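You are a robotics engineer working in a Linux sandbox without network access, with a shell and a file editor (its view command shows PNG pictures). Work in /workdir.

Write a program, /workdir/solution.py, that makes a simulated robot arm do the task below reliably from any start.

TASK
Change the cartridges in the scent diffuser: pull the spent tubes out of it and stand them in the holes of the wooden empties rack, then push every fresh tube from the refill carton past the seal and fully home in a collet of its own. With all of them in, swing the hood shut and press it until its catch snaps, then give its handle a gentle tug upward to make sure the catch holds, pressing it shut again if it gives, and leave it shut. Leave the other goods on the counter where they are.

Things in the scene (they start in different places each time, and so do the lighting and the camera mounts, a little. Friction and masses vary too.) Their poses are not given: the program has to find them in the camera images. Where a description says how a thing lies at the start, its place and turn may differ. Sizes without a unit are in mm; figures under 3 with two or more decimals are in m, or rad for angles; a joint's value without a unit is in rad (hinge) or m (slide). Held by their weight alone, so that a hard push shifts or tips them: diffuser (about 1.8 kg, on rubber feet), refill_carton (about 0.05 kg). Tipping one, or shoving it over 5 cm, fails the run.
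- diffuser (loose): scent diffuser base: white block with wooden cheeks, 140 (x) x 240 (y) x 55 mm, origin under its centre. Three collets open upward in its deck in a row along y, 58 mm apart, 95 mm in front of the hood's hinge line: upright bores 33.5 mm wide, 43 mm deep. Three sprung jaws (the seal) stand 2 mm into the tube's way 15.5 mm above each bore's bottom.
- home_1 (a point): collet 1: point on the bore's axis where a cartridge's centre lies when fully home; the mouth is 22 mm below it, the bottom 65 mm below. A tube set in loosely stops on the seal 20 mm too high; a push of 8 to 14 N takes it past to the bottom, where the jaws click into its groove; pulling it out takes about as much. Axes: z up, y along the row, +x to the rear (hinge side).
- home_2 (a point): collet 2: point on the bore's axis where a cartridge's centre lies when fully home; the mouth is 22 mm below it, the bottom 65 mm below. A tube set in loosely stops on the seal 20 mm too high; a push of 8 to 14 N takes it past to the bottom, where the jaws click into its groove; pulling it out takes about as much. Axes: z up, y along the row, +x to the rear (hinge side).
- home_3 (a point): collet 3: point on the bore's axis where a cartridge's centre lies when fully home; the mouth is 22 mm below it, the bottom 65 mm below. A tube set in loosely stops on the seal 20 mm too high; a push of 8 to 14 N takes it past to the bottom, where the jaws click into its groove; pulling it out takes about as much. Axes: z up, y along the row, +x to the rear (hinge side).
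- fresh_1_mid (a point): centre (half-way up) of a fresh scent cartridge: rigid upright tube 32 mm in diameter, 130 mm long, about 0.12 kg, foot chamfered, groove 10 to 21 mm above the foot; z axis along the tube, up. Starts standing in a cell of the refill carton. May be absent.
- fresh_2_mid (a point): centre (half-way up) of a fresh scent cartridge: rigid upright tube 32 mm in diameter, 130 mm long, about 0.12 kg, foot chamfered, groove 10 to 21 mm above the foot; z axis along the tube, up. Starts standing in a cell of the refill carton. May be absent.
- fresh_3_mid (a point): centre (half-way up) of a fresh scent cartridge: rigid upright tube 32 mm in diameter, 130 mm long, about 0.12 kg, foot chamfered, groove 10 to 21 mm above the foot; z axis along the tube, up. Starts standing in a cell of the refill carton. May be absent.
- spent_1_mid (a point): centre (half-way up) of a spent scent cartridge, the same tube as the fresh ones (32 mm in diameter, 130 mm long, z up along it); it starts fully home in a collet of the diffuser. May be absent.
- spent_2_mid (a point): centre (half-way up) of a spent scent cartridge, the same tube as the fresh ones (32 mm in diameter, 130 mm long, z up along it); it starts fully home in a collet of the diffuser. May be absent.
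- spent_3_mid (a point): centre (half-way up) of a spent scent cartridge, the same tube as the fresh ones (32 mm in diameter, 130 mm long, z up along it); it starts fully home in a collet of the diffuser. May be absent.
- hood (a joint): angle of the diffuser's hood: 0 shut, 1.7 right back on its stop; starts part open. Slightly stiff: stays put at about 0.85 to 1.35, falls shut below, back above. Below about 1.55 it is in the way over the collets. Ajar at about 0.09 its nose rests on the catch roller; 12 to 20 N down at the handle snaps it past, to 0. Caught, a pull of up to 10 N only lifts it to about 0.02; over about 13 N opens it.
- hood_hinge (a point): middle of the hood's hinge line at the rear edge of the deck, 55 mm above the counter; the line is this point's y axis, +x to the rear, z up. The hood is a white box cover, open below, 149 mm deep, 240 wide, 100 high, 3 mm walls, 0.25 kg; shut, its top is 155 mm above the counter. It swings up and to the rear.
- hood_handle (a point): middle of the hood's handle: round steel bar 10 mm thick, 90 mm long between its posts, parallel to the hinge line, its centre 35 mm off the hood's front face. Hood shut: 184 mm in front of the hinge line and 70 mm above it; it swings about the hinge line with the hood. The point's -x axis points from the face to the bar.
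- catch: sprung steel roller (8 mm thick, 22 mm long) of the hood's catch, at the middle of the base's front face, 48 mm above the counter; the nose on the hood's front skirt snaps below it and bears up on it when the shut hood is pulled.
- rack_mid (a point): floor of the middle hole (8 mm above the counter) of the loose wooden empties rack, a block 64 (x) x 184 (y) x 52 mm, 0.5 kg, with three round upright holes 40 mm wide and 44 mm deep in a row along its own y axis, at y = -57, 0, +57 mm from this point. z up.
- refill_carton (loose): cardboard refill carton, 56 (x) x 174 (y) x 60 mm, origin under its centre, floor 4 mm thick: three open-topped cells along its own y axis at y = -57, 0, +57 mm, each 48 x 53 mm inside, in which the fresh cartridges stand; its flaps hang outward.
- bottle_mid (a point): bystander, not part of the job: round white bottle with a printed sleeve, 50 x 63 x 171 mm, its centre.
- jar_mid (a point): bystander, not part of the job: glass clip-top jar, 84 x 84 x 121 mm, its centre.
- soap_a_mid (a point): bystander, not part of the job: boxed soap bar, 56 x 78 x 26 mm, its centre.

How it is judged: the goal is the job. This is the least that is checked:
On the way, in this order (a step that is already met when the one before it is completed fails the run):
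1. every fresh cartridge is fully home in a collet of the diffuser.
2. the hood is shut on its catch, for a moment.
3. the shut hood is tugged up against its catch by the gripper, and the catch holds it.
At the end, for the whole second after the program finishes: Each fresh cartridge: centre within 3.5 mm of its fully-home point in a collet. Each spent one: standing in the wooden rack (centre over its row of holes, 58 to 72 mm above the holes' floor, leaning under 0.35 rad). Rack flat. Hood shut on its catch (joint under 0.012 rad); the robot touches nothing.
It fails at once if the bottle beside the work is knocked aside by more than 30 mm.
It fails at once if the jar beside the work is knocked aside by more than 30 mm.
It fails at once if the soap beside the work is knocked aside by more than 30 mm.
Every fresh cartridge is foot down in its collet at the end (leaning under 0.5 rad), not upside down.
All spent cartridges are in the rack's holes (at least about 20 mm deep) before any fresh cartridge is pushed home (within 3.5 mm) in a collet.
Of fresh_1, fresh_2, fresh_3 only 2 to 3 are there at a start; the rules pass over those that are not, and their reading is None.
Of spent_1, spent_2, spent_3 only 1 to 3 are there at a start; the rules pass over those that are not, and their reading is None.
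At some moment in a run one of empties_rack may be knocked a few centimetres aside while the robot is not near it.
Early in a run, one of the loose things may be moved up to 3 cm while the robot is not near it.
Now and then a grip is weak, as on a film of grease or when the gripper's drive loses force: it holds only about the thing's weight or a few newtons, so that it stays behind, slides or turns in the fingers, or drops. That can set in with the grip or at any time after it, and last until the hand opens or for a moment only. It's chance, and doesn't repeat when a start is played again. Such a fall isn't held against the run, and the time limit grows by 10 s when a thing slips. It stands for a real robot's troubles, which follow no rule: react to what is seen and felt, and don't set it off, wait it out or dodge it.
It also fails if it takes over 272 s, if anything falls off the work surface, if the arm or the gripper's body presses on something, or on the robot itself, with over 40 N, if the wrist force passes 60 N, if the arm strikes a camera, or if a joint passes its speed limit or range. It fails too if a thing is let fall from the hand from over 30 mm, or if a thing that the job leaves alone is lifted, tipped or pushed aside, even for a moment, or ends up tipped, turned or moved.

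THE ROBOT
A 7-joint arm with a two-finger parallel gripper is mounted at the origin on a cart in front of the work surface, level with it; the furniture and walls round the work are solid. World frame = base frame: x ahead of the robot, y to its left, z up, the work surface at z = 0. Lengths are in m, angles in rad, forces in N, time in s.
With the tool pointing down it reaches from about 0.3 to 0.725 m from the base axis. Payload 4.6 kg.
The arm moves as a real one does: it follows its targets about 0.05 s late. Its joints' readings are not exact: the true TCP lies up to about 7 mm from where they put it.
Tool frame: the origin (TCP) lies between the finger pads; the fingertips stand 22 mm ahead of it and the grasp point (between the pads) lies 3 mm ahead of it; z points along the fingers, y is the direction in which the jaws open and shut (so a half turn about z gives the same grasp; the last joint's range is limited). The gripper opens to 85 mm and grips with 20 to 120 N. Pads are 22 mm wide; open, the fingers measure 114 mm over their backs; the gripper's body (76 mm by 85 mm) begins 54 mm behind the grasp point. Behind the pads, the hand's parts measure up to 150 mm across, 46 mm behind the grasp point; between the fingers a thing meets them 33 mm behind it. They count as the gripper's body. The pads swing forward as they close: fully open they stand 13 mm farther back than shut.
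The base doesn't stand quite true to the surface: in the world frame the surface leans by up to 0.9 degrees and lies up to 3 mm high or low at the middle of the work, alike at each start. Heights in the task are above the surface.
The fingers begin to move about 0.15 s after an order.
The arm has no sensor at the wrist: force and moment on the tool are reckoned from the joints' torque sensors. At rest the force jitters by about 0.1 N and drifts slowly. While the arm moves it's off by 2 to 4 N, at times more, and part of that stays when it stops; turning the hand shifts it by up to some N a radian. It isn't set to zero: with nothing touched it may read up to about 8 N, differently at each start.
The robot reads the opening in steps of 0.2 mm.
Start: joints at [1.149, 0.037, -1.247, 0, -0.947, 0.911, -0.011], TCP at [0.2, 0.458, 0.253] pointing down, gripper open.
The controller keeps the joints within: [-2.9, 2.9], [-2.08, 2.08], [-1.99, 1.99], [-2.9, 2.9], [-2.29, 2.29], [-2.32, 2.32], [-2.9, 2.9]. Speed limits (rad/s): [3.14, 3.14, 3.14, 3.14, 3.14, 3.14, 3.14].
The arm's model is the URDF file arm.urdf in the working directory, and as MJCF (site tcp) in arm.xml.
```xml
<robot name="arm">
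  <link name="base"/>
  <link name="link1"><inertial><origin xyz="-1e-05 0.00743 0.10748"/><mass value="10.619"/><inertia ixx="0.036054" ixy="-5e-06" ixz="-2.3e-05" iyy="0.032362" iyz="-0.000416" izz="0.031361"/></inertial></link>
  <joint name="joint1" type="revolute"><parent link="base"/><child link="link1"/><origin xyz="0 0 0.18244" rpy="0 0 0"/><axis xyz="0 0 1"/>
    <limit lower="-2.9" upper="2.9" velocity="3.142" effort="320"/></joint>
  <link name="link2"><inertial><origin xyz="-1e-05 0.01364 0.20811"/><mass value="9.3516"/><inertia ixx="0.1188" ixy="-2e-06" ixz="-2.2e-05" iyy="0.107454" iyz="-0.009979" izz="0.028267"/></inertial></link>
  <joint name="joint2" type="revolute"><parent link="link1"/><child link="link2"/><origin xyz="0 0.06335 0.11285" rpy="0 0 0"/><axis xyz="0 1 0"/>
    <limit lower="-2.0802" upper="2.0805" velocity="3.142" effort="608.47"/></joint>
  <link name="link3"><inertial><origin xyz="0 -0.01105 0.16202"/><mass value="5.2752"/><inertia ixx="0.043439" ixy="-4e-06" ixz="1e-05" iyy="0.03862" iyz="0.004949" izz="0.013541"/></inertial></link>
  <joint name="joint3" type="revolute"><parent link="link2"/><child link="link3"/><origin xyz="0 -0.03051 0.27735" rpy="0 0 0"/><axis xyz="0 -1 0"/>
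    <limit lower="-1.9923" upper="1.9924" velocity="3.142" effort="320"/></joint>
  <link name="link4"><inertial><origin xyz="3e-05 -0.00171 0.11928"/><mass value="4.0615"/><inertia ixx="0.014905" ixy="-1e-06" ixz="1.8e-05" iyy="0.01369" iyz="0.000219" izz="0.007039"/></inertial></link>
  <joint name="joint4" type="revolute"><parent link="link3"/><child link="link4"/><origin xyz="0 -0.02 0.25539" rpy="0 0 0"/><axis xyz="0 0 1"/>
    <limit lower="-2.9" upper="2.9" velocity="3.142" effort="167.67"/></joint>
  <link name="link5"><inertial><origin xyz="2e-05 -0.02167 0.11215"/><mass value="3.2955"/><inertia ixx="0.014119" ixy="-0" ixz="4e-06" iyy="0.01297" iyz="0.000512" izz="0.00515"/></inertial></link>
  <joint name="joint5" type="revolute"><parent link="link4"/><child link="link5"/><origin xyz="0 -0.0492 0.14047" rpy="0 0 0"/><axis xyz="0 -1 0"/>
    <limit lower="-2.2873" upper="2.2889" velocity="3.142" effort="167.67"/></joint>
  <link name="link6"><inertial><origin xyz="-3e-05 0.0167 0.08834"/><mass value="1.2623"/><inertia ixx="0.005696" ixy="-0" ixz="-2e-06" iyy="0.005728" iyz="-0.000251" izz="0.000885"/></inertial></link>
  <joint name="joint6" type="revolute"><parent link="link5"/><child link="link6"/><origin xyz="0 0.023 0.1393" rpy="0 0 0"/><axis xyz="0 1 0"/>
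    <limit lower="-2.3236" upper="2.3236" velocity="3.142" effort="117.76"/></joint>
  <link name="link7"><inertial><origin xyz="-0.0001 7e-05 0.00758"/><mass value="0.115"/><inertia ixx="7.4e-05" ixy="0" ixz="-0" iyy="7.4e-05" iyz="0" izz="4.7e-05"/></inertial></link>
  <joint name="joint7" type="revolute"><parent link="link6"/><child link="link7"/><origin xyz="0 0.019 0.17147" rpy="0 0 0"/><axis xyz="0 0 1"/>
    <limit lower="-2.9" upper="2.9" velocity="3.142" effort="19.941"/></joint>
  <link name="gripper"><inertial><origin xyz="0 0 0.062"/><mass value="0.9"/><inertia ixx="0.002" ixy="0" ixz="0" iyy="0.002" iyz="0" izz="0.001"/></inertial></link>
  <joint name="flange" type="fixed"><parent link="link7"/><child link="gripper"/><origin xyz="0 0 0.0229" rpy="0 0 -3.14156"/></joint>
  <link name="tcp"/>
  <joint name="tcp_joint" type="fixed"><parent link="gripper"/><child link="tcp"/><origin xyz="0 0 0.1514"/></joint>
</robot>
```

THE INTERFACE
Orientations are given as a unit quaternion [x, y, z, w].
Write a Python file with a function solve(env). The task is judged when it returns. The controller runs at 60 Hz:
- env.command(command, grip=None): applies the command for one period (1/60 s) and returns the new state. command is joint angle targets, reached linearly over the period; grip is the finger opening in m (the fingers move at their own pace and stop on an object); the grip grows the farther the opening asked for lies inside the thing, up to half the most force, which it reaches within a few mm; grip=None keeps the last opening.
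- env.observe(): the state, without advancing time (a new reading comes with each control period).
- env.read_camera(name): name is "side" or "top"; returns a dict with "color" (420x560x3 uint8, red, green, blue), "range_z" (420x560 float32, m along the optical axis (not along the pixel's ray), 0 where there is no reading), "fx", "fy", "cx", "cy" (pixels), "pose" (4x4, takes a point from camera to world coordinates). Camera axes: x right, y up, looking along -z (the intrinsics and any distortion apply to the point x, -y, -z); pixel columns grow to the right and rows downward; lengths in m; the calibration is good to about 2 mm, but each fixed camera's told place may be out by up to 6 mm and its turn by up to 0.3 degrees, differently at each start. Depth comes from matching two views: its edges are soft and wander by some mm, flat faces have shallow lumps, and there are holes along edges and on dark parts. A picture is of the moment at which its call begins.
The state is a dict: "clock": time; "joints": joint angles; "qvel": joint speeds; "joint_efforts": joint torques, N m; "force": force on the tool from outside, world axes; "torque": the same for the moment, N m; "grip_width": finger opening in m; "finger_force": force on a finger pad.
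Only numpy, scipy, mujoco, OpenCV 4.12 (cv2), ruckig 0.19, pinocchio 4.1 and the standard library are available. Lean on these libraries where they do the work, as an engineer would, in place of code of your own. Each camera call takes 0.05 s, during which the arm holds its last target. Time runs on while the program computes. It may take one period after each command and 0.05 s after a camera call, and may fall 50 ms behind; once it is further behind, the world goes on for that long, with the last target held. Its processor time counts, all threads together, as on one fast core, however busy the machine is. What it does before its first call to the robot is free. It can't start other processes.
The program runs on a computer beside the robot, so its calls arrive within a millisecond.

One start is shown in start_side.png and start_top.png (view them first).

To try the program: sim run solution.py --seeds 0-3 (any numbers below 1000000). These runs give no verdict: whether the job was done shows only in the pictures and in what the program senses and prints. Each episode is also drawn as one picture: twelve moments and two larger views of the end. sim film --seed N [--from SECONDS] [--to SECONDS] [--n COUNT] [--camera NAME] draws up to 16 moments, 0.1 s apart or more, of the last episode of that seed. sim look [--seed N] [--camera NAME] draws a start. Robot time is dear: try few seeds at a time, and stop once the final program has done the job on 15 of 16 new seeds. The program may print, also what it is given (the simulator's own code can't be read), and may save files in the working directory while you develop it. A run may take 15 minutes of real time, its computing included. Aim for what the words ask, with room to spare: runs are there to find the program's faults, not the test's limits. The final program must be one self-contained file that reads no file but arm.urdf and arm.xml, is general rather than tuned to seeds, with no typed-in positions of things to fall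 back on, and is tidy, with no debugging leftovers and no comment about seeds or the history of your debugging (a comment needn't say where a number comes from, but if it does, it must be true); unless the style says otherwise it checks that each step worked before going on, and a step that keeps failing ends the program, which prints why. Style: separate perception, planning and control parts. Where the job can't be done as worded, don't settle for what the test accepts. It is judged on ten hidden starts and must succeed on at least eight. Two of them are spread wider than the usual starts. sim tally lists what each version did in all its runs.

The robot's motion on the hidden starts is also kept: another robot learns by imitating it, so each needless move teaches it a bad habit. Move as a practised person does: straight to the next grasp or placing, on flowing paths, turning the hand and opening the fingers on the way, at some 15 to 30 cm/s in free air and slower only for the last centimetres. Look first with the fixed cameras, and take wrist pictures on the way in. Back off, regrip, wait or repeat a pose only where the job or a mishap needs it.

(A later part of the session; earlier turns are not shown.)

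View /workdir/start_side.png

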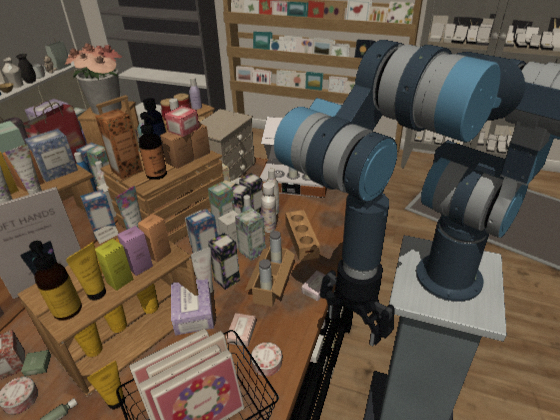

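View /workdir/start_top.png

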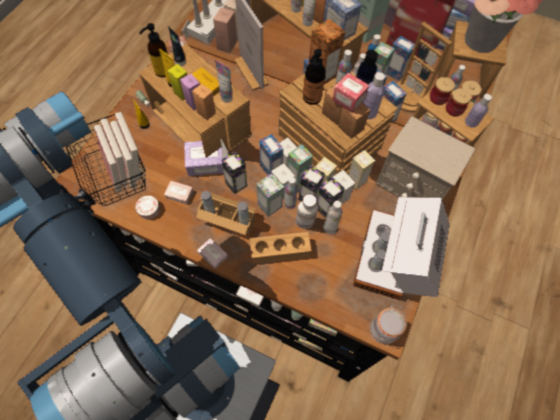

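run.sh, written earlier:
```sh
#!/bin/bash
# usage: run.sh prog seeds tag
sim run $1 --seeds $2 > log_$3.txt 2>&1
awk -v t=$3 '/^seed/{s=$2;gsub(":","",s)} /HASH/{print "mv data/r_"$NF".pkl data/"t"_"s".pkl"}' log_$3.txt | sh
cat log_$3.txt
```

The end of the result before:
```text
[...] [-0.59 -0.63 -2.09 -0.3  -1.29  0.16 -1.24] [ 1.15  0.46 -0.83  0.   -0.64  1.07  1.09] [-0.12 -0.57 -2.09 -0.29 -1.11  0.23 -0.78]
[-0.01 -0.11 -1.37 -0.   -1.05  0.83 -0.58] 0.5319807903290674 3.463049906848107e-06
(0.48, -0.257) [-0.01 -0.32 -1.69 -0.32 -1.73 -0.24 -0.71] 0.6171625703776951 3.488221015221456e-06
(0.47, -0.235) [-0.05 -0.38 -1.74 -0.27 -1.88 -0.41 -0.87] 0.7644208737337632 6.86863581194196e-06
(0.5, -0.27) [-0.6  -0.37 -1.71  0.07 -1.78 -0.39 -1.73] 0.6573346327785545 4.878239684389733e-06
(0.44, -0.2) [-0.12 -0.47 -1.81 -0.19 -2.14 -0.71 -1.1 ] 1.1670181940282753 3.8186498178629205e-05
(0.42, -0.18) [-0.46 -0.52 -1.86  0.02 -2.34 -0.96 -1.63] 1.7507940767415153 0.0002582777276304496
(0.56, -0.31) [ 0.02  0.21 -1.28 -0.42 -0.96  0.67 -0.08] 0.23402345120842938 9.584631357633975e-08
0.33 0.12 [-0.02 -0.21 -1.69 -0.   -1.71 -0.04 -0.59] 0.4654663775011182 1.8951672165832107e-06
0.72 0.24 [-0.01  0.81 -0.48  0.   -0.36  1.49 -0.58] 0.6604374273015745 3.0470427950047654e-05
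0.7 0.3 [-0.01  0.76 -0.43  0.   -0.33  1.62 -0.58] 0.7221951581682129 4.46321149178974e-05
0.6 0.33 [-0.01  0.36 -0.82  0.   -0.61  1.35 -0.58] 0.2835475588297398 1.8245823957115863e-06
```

```bash
cd /workdir; cat > v.py <<'E'
from off import *
from pl import L
rng=np.random.default_rng(0);ims=[]
for s in range(4):
    r=L(f'a_{s}');N=r['notes']
    for i,n in enumerate(N):
        if isinstance(n,tuple) and any(isinstance(m,str) and 'held_tube' in m for m in N[i+1:i+4]) and not any(isinstance(m,tuple) for m in N[i+1:i+3]):
            b=S.Belief(S.Arm());b.x=n[2].copy();b.cov=n[3].copy();name,st,c=r['pics'][n[1]];side=S.Picture(name,c,st['joints'],b)
            position,axes=b.hand(side.joints)
            def outline(held):
                foot = position + axes @ [held[0], 0.0, held[1]]
                return S.cylinder_outline(foot, S.unit(position - foot), side.eye, sides=[(.016, 0.004, 0.072)],rims=[(.016, 0.003), (.016, 0.021)])
            G=[(a,h) for a in np.arange(-.015,.0151,.0015) for h in np.arange(.1,.15,.0015)]
            o=[outline(g) for g in G];sc=side.score(o);k=sc.argmax();d=(np.array(G)-b['held'])
            far=np.linalg.norm(d,axis=1)>.005
            print(s,round(st['clock'],1),(d[k]*1e3).round(1),sc[k].round(2),sc[~far].max().round(2),sc[far].max().round(2))
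            u=side.project(b.foot(side.joints)).astype(int);ims.append(np.vstack([overlay(side,o_,(u[0]-12,u[1]-40,u[0]+12,u[1]+12),7) for o_ in([],[outline(b['held'])])]))
cv2.imwrite('pics/a.png',tile(ims,11))
E
python v.py
```

View /workdir/pics/a.png

```text
0 12.0 [ 0.4 -2.1] 0.57 0.57 0.52
0 19.5 [  0. -17.] 0.62 0.61 0.62
0 27.4 [-1.6 22.1] 0.54 0.51 0.54
0 37.2 [-3.1 20.7] 0.51 0.49 0.51
0 47.2 [-1.6  1.2] 0.51 0.51 0.48
1 15.7 [ 1.6 -2.4] 0.63 0.63 0.61
1 24.2 [ 1.7 -1.9] 0.56 0.56 0.54
1 33.9 [ 3.1 -0.6] 0.58 0.58 0.56
1 41.8 [-1.5 -1.8] 0.47 0.47 0.45
1 48.8 [-4.5 -3.5] 0.52 0.52 0.52
2 13.0 [ 0.1 -0.8] 0.71 0.71 0.66
2 22.5 [-1.4 -0.5] 0.81 0.81 0.77
2 30.4 [-0.  -0.4] 0.59 0.59 0.56
2 38.4 [ 1.5 -1.9] 0.63 0.63 0.58
2 46.7 [-0.1  1.1] 0.65 0.65 0.62
3 11.5 [  1.8 -17.3] 0.59 0.57 0.59
3 18.8 [0.2 0.9] 0.59 0.59 0.57
3 26.8 [ 1.8 -0.7] 0.69 0.69 0.68
3 35.1 [-2.9 -0.4] 0.53 0.53 0.51
3 45.0 [ 2.9 19.2] 0.46 0.43 0.46
3 54.7 [ 2.9 17.6] 0.44 0.44 0.44
```

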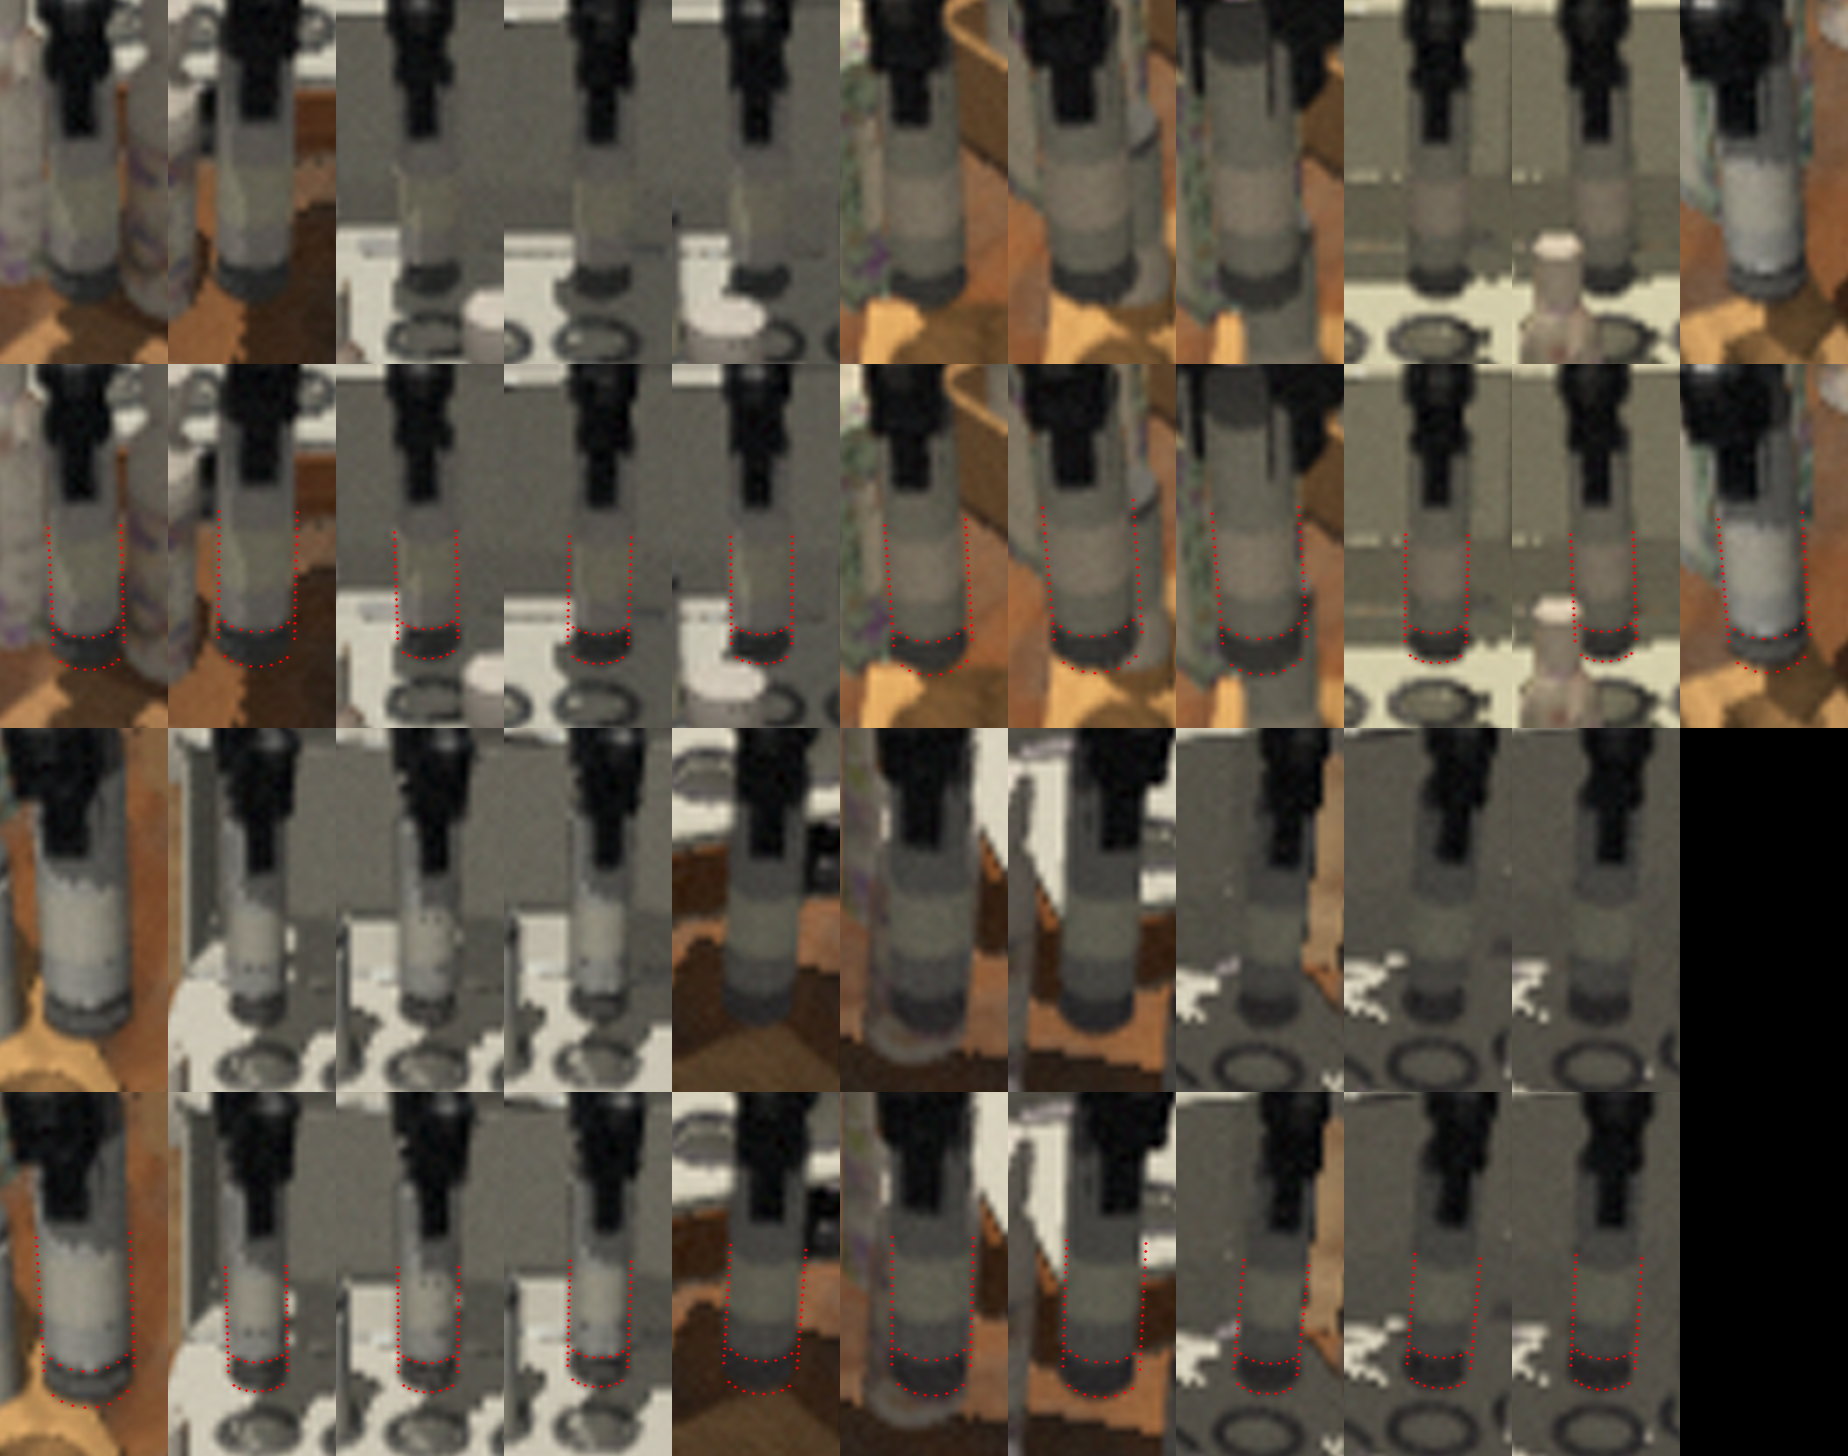

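```bash
cd /workdir; cat > ed.py <<'E'
s=open('solution.py').read()
def rep(a,b):
    global s
    assert s.count(a)==1,(s.count(a),a)
    s=s.replace(a,b)
def cut(a,b,new=''):
    global s
    i=s.index(a);j=s.index(b,i);s=s[:i]+new+s[j:]
def save(): open('solution.py','w').write(s)
E
python - <<'E'
from ed import *
rep('+ 3 * folded ** 2','+ 2 * folded ** 2');rep('- 6 * folded','- 4 * folded')
rep('''        return q


''','''        return np.clip(q, *(self.model.jnt_range + [0.03, -0.03]).T)


''')
cut('    def see_held_tube','    def check_collets')
rep('''        style = styles[np.minimum(gaps, 0.018).argmax()]
''','''        cramped = np.array([self.stretch(p[:3], tool_axes(p)) < 0.32 for p in shut])
        style = styles[(np.minimum(gaps, 0.018) - 0.005 * cramped * [lean for lean, _ in styles]).argmax()]
''')
rep('''        gaps = self.clearances(self.heights(hood=False), [pose_at(0, turn, *s, spare) for s in styles], opening)
''','''        shut = [pose_at(0, turn, *style, spare) for style in styles]
        gaps = self.clearances(self.heights(hood=False), shut, opening)
''')
rep('''    def travel(self, goal, way_in, opening=None, slow_end=(), slow_start=(), pulling=0.0):''','''    def travel(self, goal, way_in, opening=None, pulling=0.0, **pace):''')
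rep('Path(corners, slow_start=slow_start, slow_end=slow_end)','Path(corners, **pace)')
rep('''        self.hand.follow(Path(corners, **pace), opening, pulling)
        self.way_out = np.zeros(3)
''','''        self.way_out = np.zeros(3)
        self.hand.follow(Path(corners, **pace), opening, pulling)
''')
cut('    def insert(','    def take_out(','''    def insert(self, entry, depth, speeds, push, overrun, pitch, snug):
        """Lower the held tube from entry into a hole, feeling round for the hole if it lands on the rim."""
        hand = self.hand
        floor = entry[2] - depth - self.ENTRY
        rest = np.median(hand.forces, 0)
        x, y = tool_axes(entry)[:, :2].T
        ring = [(np.cos(a), np.sin(a)) for a in np.radians([0, 180, 240, 300, 60, 120])]
        wide = [(r * np.cos(a), r * np.sin(a)) for r, a in zip([2, 1.73] * 6, np.radians(np.arange(0, 360, 30)))]
        for across, along in ring + wide:
            left = hand.lower(floor, floor + depth, lambda h: np.interp(h, *speeds), push, overrun, snug, rest)
            if left is None or left < depth - 0.007:
                return left
            print("the tube landed on the rim")
            raised = shifted(hand.pose, 0.005 * UP)
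            beside = shifted(entry, pitch * (across * x + along * y))
            beside[2] = raised[2]
            hand.follow(Path([hand.pose, raised, beside], 0.001), pulling=1.0)
            rest = hand.force(4)
        raise Failure("the tube finds no hole")

''')
rep('''    TRIES = 4
''','''    TRIES = 4
    ENTRY = 0.004                                    # height over a hole's rim from which a tube is felt in
''')
cut('''        see.see_held_tube(side)
        speeds = [0.004''','''        joints = hand.state''','''        speeds = [0.006, 0.016, depth - 0.01, depth - 0.003], [0.016, 0.08, 0.08, 0.045]
        start, entry = hand.here(), self.over(see.hole(hole), pose, depth + self.ENTRY)
        hand.follow(Path([start, np.r_[entry[:2], start[2] - 0.012, entry[3:]], entry], 0.006,
                         slow_end=[(0.02, 0.08)], end_speed=0.045))
        self.insert(entry, depth, speeds, push=5, overrun=0.03, pitch=0.009, snug=False)
''')
rep('''            self.travel(self.over(see.collet(collet), pose, depth + 0.035), 0.02 * UP, slow_start=[(0.05, 0.13)])''','''            self.travel(entry, 0.055 * UP, slow_start=[(0.04, 0.15)], slow_end=[(0.018, 0.07)], end_speed=0.03)''')
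rep('''        self.way_out = (CARTON_Z''','''        entry = self.over(see.collet(collet), pose, depth + self.ENTRY)
        self.way_out = (CARTON_Z''')
cut('''        side, = see.take("side")
        see.see_hand(side)
        see.see_held_tube(side)''','''        if left is not None and''','''        speeds = [0.003, 0.008, 0.022, 0.028, depth - 0.008, depth - 0.004], [0.02, 0.035, 0.035, 0.055, 0.055, 0.03]
        left = self.insert(entry, depth, speeds, push=22, overrun=0.006, pitch=0.006, snug=True)
''')
rep('''        if see.fresh:
            see.see_carton(see.take("top", "side"))
''','''        pictures = see.take("side", "top")
        see.see_hand(pictures[0])
        see.see_carton(pictures)
''')
save()
E
sed -i '/see_held_tube/d' dev.py; sed -i "s/print('       fuse',k\[-1\],v\*1e3,r,'held',self\['held'\]\*1e3)/(print('       fuse',k[-1],v*1e3,r) if k[-1]=='diffuser' or not r else 0)/" dev.py
time ./run.sh dev.py 3-10 b | grep -v -E "HASH|drawn|printed|swing|survey"
```

```text
seed 3: ran (67.61 s, 0.62 s of it while the program computed)
  peaks (forces smoothed over 0.04 s; joint_speed as a share of its limit): {'wrist_N': 23.12, 'joint_speed': 0.4}
      0.24 see_hood cpu43 1.035
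      0.36 check_collets cpu5 {0, 1, 2}
      6.59 see_hood cpu71 1.62
      6.59 check_collets cpu3 {0, 1, 2}
           fuse diffuser [-0.1  1.1 -0.4] True
     11.97 lower cpu142 -1.2
     13.34 check_collets cpu2 {0, 1}
           fuse diffuser [-0.3  1.  -0.3] True
    taking out a spent cartridge: the tube slipped out of the fingers
     18.09 see_hood cpu62 1.71
           fuse diffuser [-0.2  0.4 -8.1] True
     23.08 lower cpu133 0.3
     24.35 check_collets cpu6 {0}
           fuse diffuser [-0.2  0.7 -0.3] True
     31.10 lower cpu122 0.2
     32.38 check_collets cpu6 set()
     38.27 lower cpu181 -1.1
           fuse diffuser [2.8 0.7 1.1] True
     47.13 lower cpu169 -0.3
           fuse diffuser [-0.3  1.5  0.3] True
     55.95 lower cpu165 0.1
           fuse diffuser [-0.4  1.2 -0.1] True
     62.58 press cpu173 (True, np.float64(-0.024), array([ 1. , -1.7,  3.8]))
     63.75 tug cpu192 (np.True_, np.float64(-0.019), array([ 0. , -1.8,  4. ]))
     66.20 see_hood cpu63 0.015
seed 4: ran (55.23 s, 0.58 s of it while the program computed)
  peaks (forces smoothed over 0.04 s; joint_speed as a share of its limit): {'wrist_N': 19.73, 'joint_speed': 0.44}
      0.27 see_hood cpu48 1.155
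      0.40 check_collets cpu2 {0, 2}
      6.57 see_hood cpu75 1.65
      6.57 check_collets cpu3 {0, 1, 2}
    the rack has been moved
           fuse diffuser [-0.1  0.6 -0.4] True
     11.90 lower cpu140 -0.8
     13.23 check_collets cpu5 {0, 1}
           fuse diffuser [ 0.   0.5 -0.2] True
     19.05 lower cpu147 -0.6
     20.37 check_collets cpu2 {0}
           fuse diffuser [ 0.2  0.4 -0.2] True
     26.93 lower cpu139 -0.2
     28.23 check_collets cpu6 set()
     34.28 lower cpu192 -0.2
           fuse diffuser [4.2 1.8 0.2] True
     43.65 lower cpu189 0.2
           fuse diffuser [ 0.3 -0.9 -0.2] True
     50.23 press cpu161 (True, np.float64(-0.023), array([0.3, 0.3, 4.3]))
     51.38 tug cpu204 (np.True_, np.float64(-0.018), array([-0.4,  0.3,  4.5]))
     53.83 see_hood cpu96 0.0
seed 5: ran (44.67 s, 0.52 s of it while the program computed)
  peaks (forces smoothed over 0.04 s; joint_speed as a share of its limit): {'wrist_N': 23.14, 'joint_speed': 0.48}
      0.24 see_hood cpu40 1.32
      0.37 check_collets cpu2 {1}
      6.38 see_hood cpu75 1.665
      6.38 check_collets cpu3 {1}
           fuse diffuser [ 0.2  0.3 -0.2] True
     12.72 lower cpu139 -0.5
     14.03 check_collets cpu6 set()
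     19.53 lower cpu220 -4.1
           fuse diffuser [0.4 0.4 4.1] True
     25.85 lower cpu183 0.7
           fuse diffuser [ 0.6 -0.  -0.7] True
     32.27 lower cpu180 4.9
    the tube slid in the fingers: pushing it again
     34.82 lower cpu14 20.1
     39.80 press cpu177 (True, np.float64(-0.022), array([-0.1, -2. ,  4.3]))
     40.97 tug cpu177 (np.True_, np.float64(-0.015), array([-0.9, -2.2,  4.4]))
     43.28 see_hood cpu78 0.015
seed 6: ran (37.81 s, 0.42 s of it while the program computed)
  peaks (forces smoothed over 0.04 s; joint_speed as a share of its limit): {'wrist_N': 22.07, 'joint_speed': 0.34}
      0.23 see_hood cpu44 1.035
      0.35 check_collets cpu1 {2}
      6.55 see_hood cpu51 1.65
      6.55 check_collets cpu0 {2}
           fuse diffuser [-0.4  1.7 -0.4] True
    the rack has been moved
     12.08 lower cpu129 -0.7
     13.42 check_collets cpu6 set()
     18.48 lower cpu192 0.4
           fuse diffuser [-0.4  1.  -0.4] True
     26.65 lower cpu177 0.1
           fuse diffuser [ 0.2  0.7 -0.1] True
     33.03 press cpu167 (True, np.float64(-0.008), array([ 0.4, -0.1,  3.7]))
     34.12 tug cpu185 (np.True_, np.float64(-0.001), array([-0.5, -0.3,  3.9]))
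     36.45 see_hood cpu77 0.0
seed 7: ran (66.93 s, 0.65 s of it while the program computed)
  peaks (forces smoothed over 0.04 s; joint_speed as a share of its limit): {'wrist_N': 23.29, 'joint_speed': 0.43}
      0.33 see_hood cpu35 1.095
      0.49 check_collets cpu1 {0, 1, 2}
      6.98 see_hood cpu80 1.65
      6.98 check_collets cpu6 {0, 1, 2}
           fuse diffuser [-0.3  1.6 -0.5] True
     13.60 lower cpu207 -9.7
           fuse rack [0.4 0.1 9.7] False
     15.48 check_collets cpu2 {0, 1}
           fuse diffuser [ 0.3  0.5 -0.3] True
    the rack has been moved
     23.90 lower cpu124 -2.0
     25.30 check_collets cpu4 {1}
           fuse diffuser [ 0.   0.7 -0.3] True
     33.67 lower cpu140 -0.4
     34.97 check_collets cpu2 set()
     40.31 lower cpu205 0.1
           fuse diffuser [-2.3  1.1 -0.1] True
     47.56 lower cpu168 0.3
           fuse diffuser [ 0.5  0.6 -0.3] True
     55.36 lower cpu168 -0.2
           fuse diffuser [0.2 0.3 0.2] True
     62.04 press cpu186 (True, np.float64(-0.022), array([ 1.5, -0.4,  5.5]))
     63.19 tug cpu195 (np.True_, np.float64(-0.017), array([ 1. , -0.3,  5.6]))
     65.54 see_hood cpu83 0.0
seed 8: ran (46.03 s, 0.42 s of it while the program computed)
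  peaks (forces smoothed over 0.04 s; joint_speed as a share of its limit): {'wrist_N': 22.29, 'joint_speed': 0.46}
      0.25 see_hood cpu45 1.035
      0.39 check_collets cpu1 {1, 2}
      6.49 see_hood cpu75 1.665
      6.49 check_collets cpu3 {1, 2}
           fuse diffuser [ 0.2  0.9 -0.3] True
     12.11 lower cpu137 -0.9
     13.46 check_collets cpu2 {2}
           fuse diffuser [-0.2  0.7 -0.3] True
     19.19 lower cpu135 -0.4
     20.51 check_collets cpu10 set()
     26.38 lower cpu201 -0.4
           fuse diffuser [3.5 1.6 0.4] True
     34.77 lower cpu180 -0.0
           fuse diffuser [0.4 0.3 0. ] True
     41.19 press cpu166 (True, np.float64(-0.018), array([-1.1, -0.7,  5.4]))
     42.31 tug cpu189 (np.True_, np.float64(-0.012), array([-1.8, -0.4,  5.6]))
     44.67 see_hood cpu53 0.015
seed 9: ran (49.33 s, 0.48 s of it while the program computed)
  peaks (forces smoothed over 0.04 s; joint_speed as a share of its limit): {'wrist_N': 21.89, 'joint_speed': 0.31}
      0.28 see_hood cpu47 1.065
      0.42 check_collets cpu0 {0, 1}
      6.78 see_hood cpu52 1.635
      6.78 check_collets cpu3 {0, 1}
           fuse diffuser [-0.2  2.9 -0.8] True
     12.29 lower cpu137 -1.0
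     13.64 check_collets cpu6 {0}
           fuse diffuser [-0.2  1.3 -0.4] True
     19.84 lower cpu143 -0.9
     21.19 check_collets cpu6 set()
     27.09 lower cpu178 0.3
           fuse diffuser [ 3.8  2.4 -0.3] True
     36.38 lower cpu218 -3.8
           fuse diffuser [0.5 1.6 3.8] True
     43.14 press cpu175 (True, np.float64(-0.019), array([ 0.1, -2.4,  3.6]))
     44.27 tug cpu386 (np.True_, np.float64(-0.014), array([-1. , -2.6,  3.7]))
     47.98 see_hood cpu72 0.015
seed 10: ran (48.9 s, 0.45 s of it while the program computed)
  peaks (forces smoothed over 0.04 s; joint_speed as a share of its limit): {'wrist_N': 23.04, 'joint_speed': 0.45}
      0.25 see_hood cpu42 1.29
      0.38 check_collets cpu2 {1}
      6.51 see_hood cpu59 1.65
      6.51 check_collets cpu3 {1}
           fuse diffuser [-0.3  1.2 -0.2] True
     11.88 lower cpu127 -1.5
     13.24 check_collets cpu5 set()
     19.38 lower cpu31 45.0
    the tube landed on the rim
     20.02 lower cpu161 2.4
           fuse diffuser [ 6.   2.2 -2.4] True
     28.57 lower cpu180 1.0
           fuse diffuser [ 2.4  1.1 -1. ] True
     37.44 lower cpu212 0.7
           fuse diffuser [ 0.1 -2.1 -0.7] True
     44.02 press cpu174 (True, np.float64(-0.024), array([0.6, 0.1, 4.1]))
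     45.17 tug cpu191 (np.True_, np.float64(-0.02), array([-0. ,  0.4,  4.4]))
     47.54 see_hood cpu77 0.015
8 run

real	10m59.529s
user	0m0.099s
sys	0m0.095s
```

```bash
cd /workdir; cat >> off.py <<'E'
from pl import L
def looks(r):
    for n in r['notes']:
        if isinstance(n,tuple):
            b=S.Belief(S.Arm());b.x=n[2].copy();b.cov=n[3].copy();P=S.Perception(None,b);P.fresh,P.loaded,P.racked=map(set,n[4:7])
            nxt=[m[1] for m in r['notes'] if isinstance(m,tuple) and m[1]>n[1]]+[len(r['pics'])]
            yield P,[S.Picture(nm,c,st['joints'],b) for nm,st,c in r['pics'][n[1]:nxt[0]]],r['pics'][n[1]][1]['clock']
def hand_outline(p):
    position, axes = p.belief.hand(p.joints)
    return S.cylinder_outline(position, -axes[:, 2], p.eye, sides=[(0.0321, 0.185, 0.26), (0.0377, 0.116, 0.148)],rims=[(0.0321, 0.1743), (0.0292, 0.1514)])
E
cat > v.py <<'E'
from off import *
ims=[]
for s in (4,5,7,8,9,10):
    k=0
    for P,ps,t in looks(L(f'b_{s}')):
        for p in ps:
            if p.name=='top' and t>1 and k<4:
                k+=1;u=p.project(P.belief.hand(p.joints)[0]+.1*S.UP).astype(int);u=u.clip([70,55],[490,365]);im=overlay(p,[hand_outline(p)],(u[0]-70,u[1]-55,u[0]+70,u[1]+55),3).copy();cv2.putText(im,f'{s} {t:.1f}',(3,15),0,.5,(0,255,0),2);ims.append(im)
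cv2.imwrite('pics/a.png',tile(ims,4))
E
python v.py; python w.py b_5 16 37 pics/b.png;  python w.py b_7 8 17 pics/c.png
```

View /workdir/pics/a.png

View /workdir/pics/b.png

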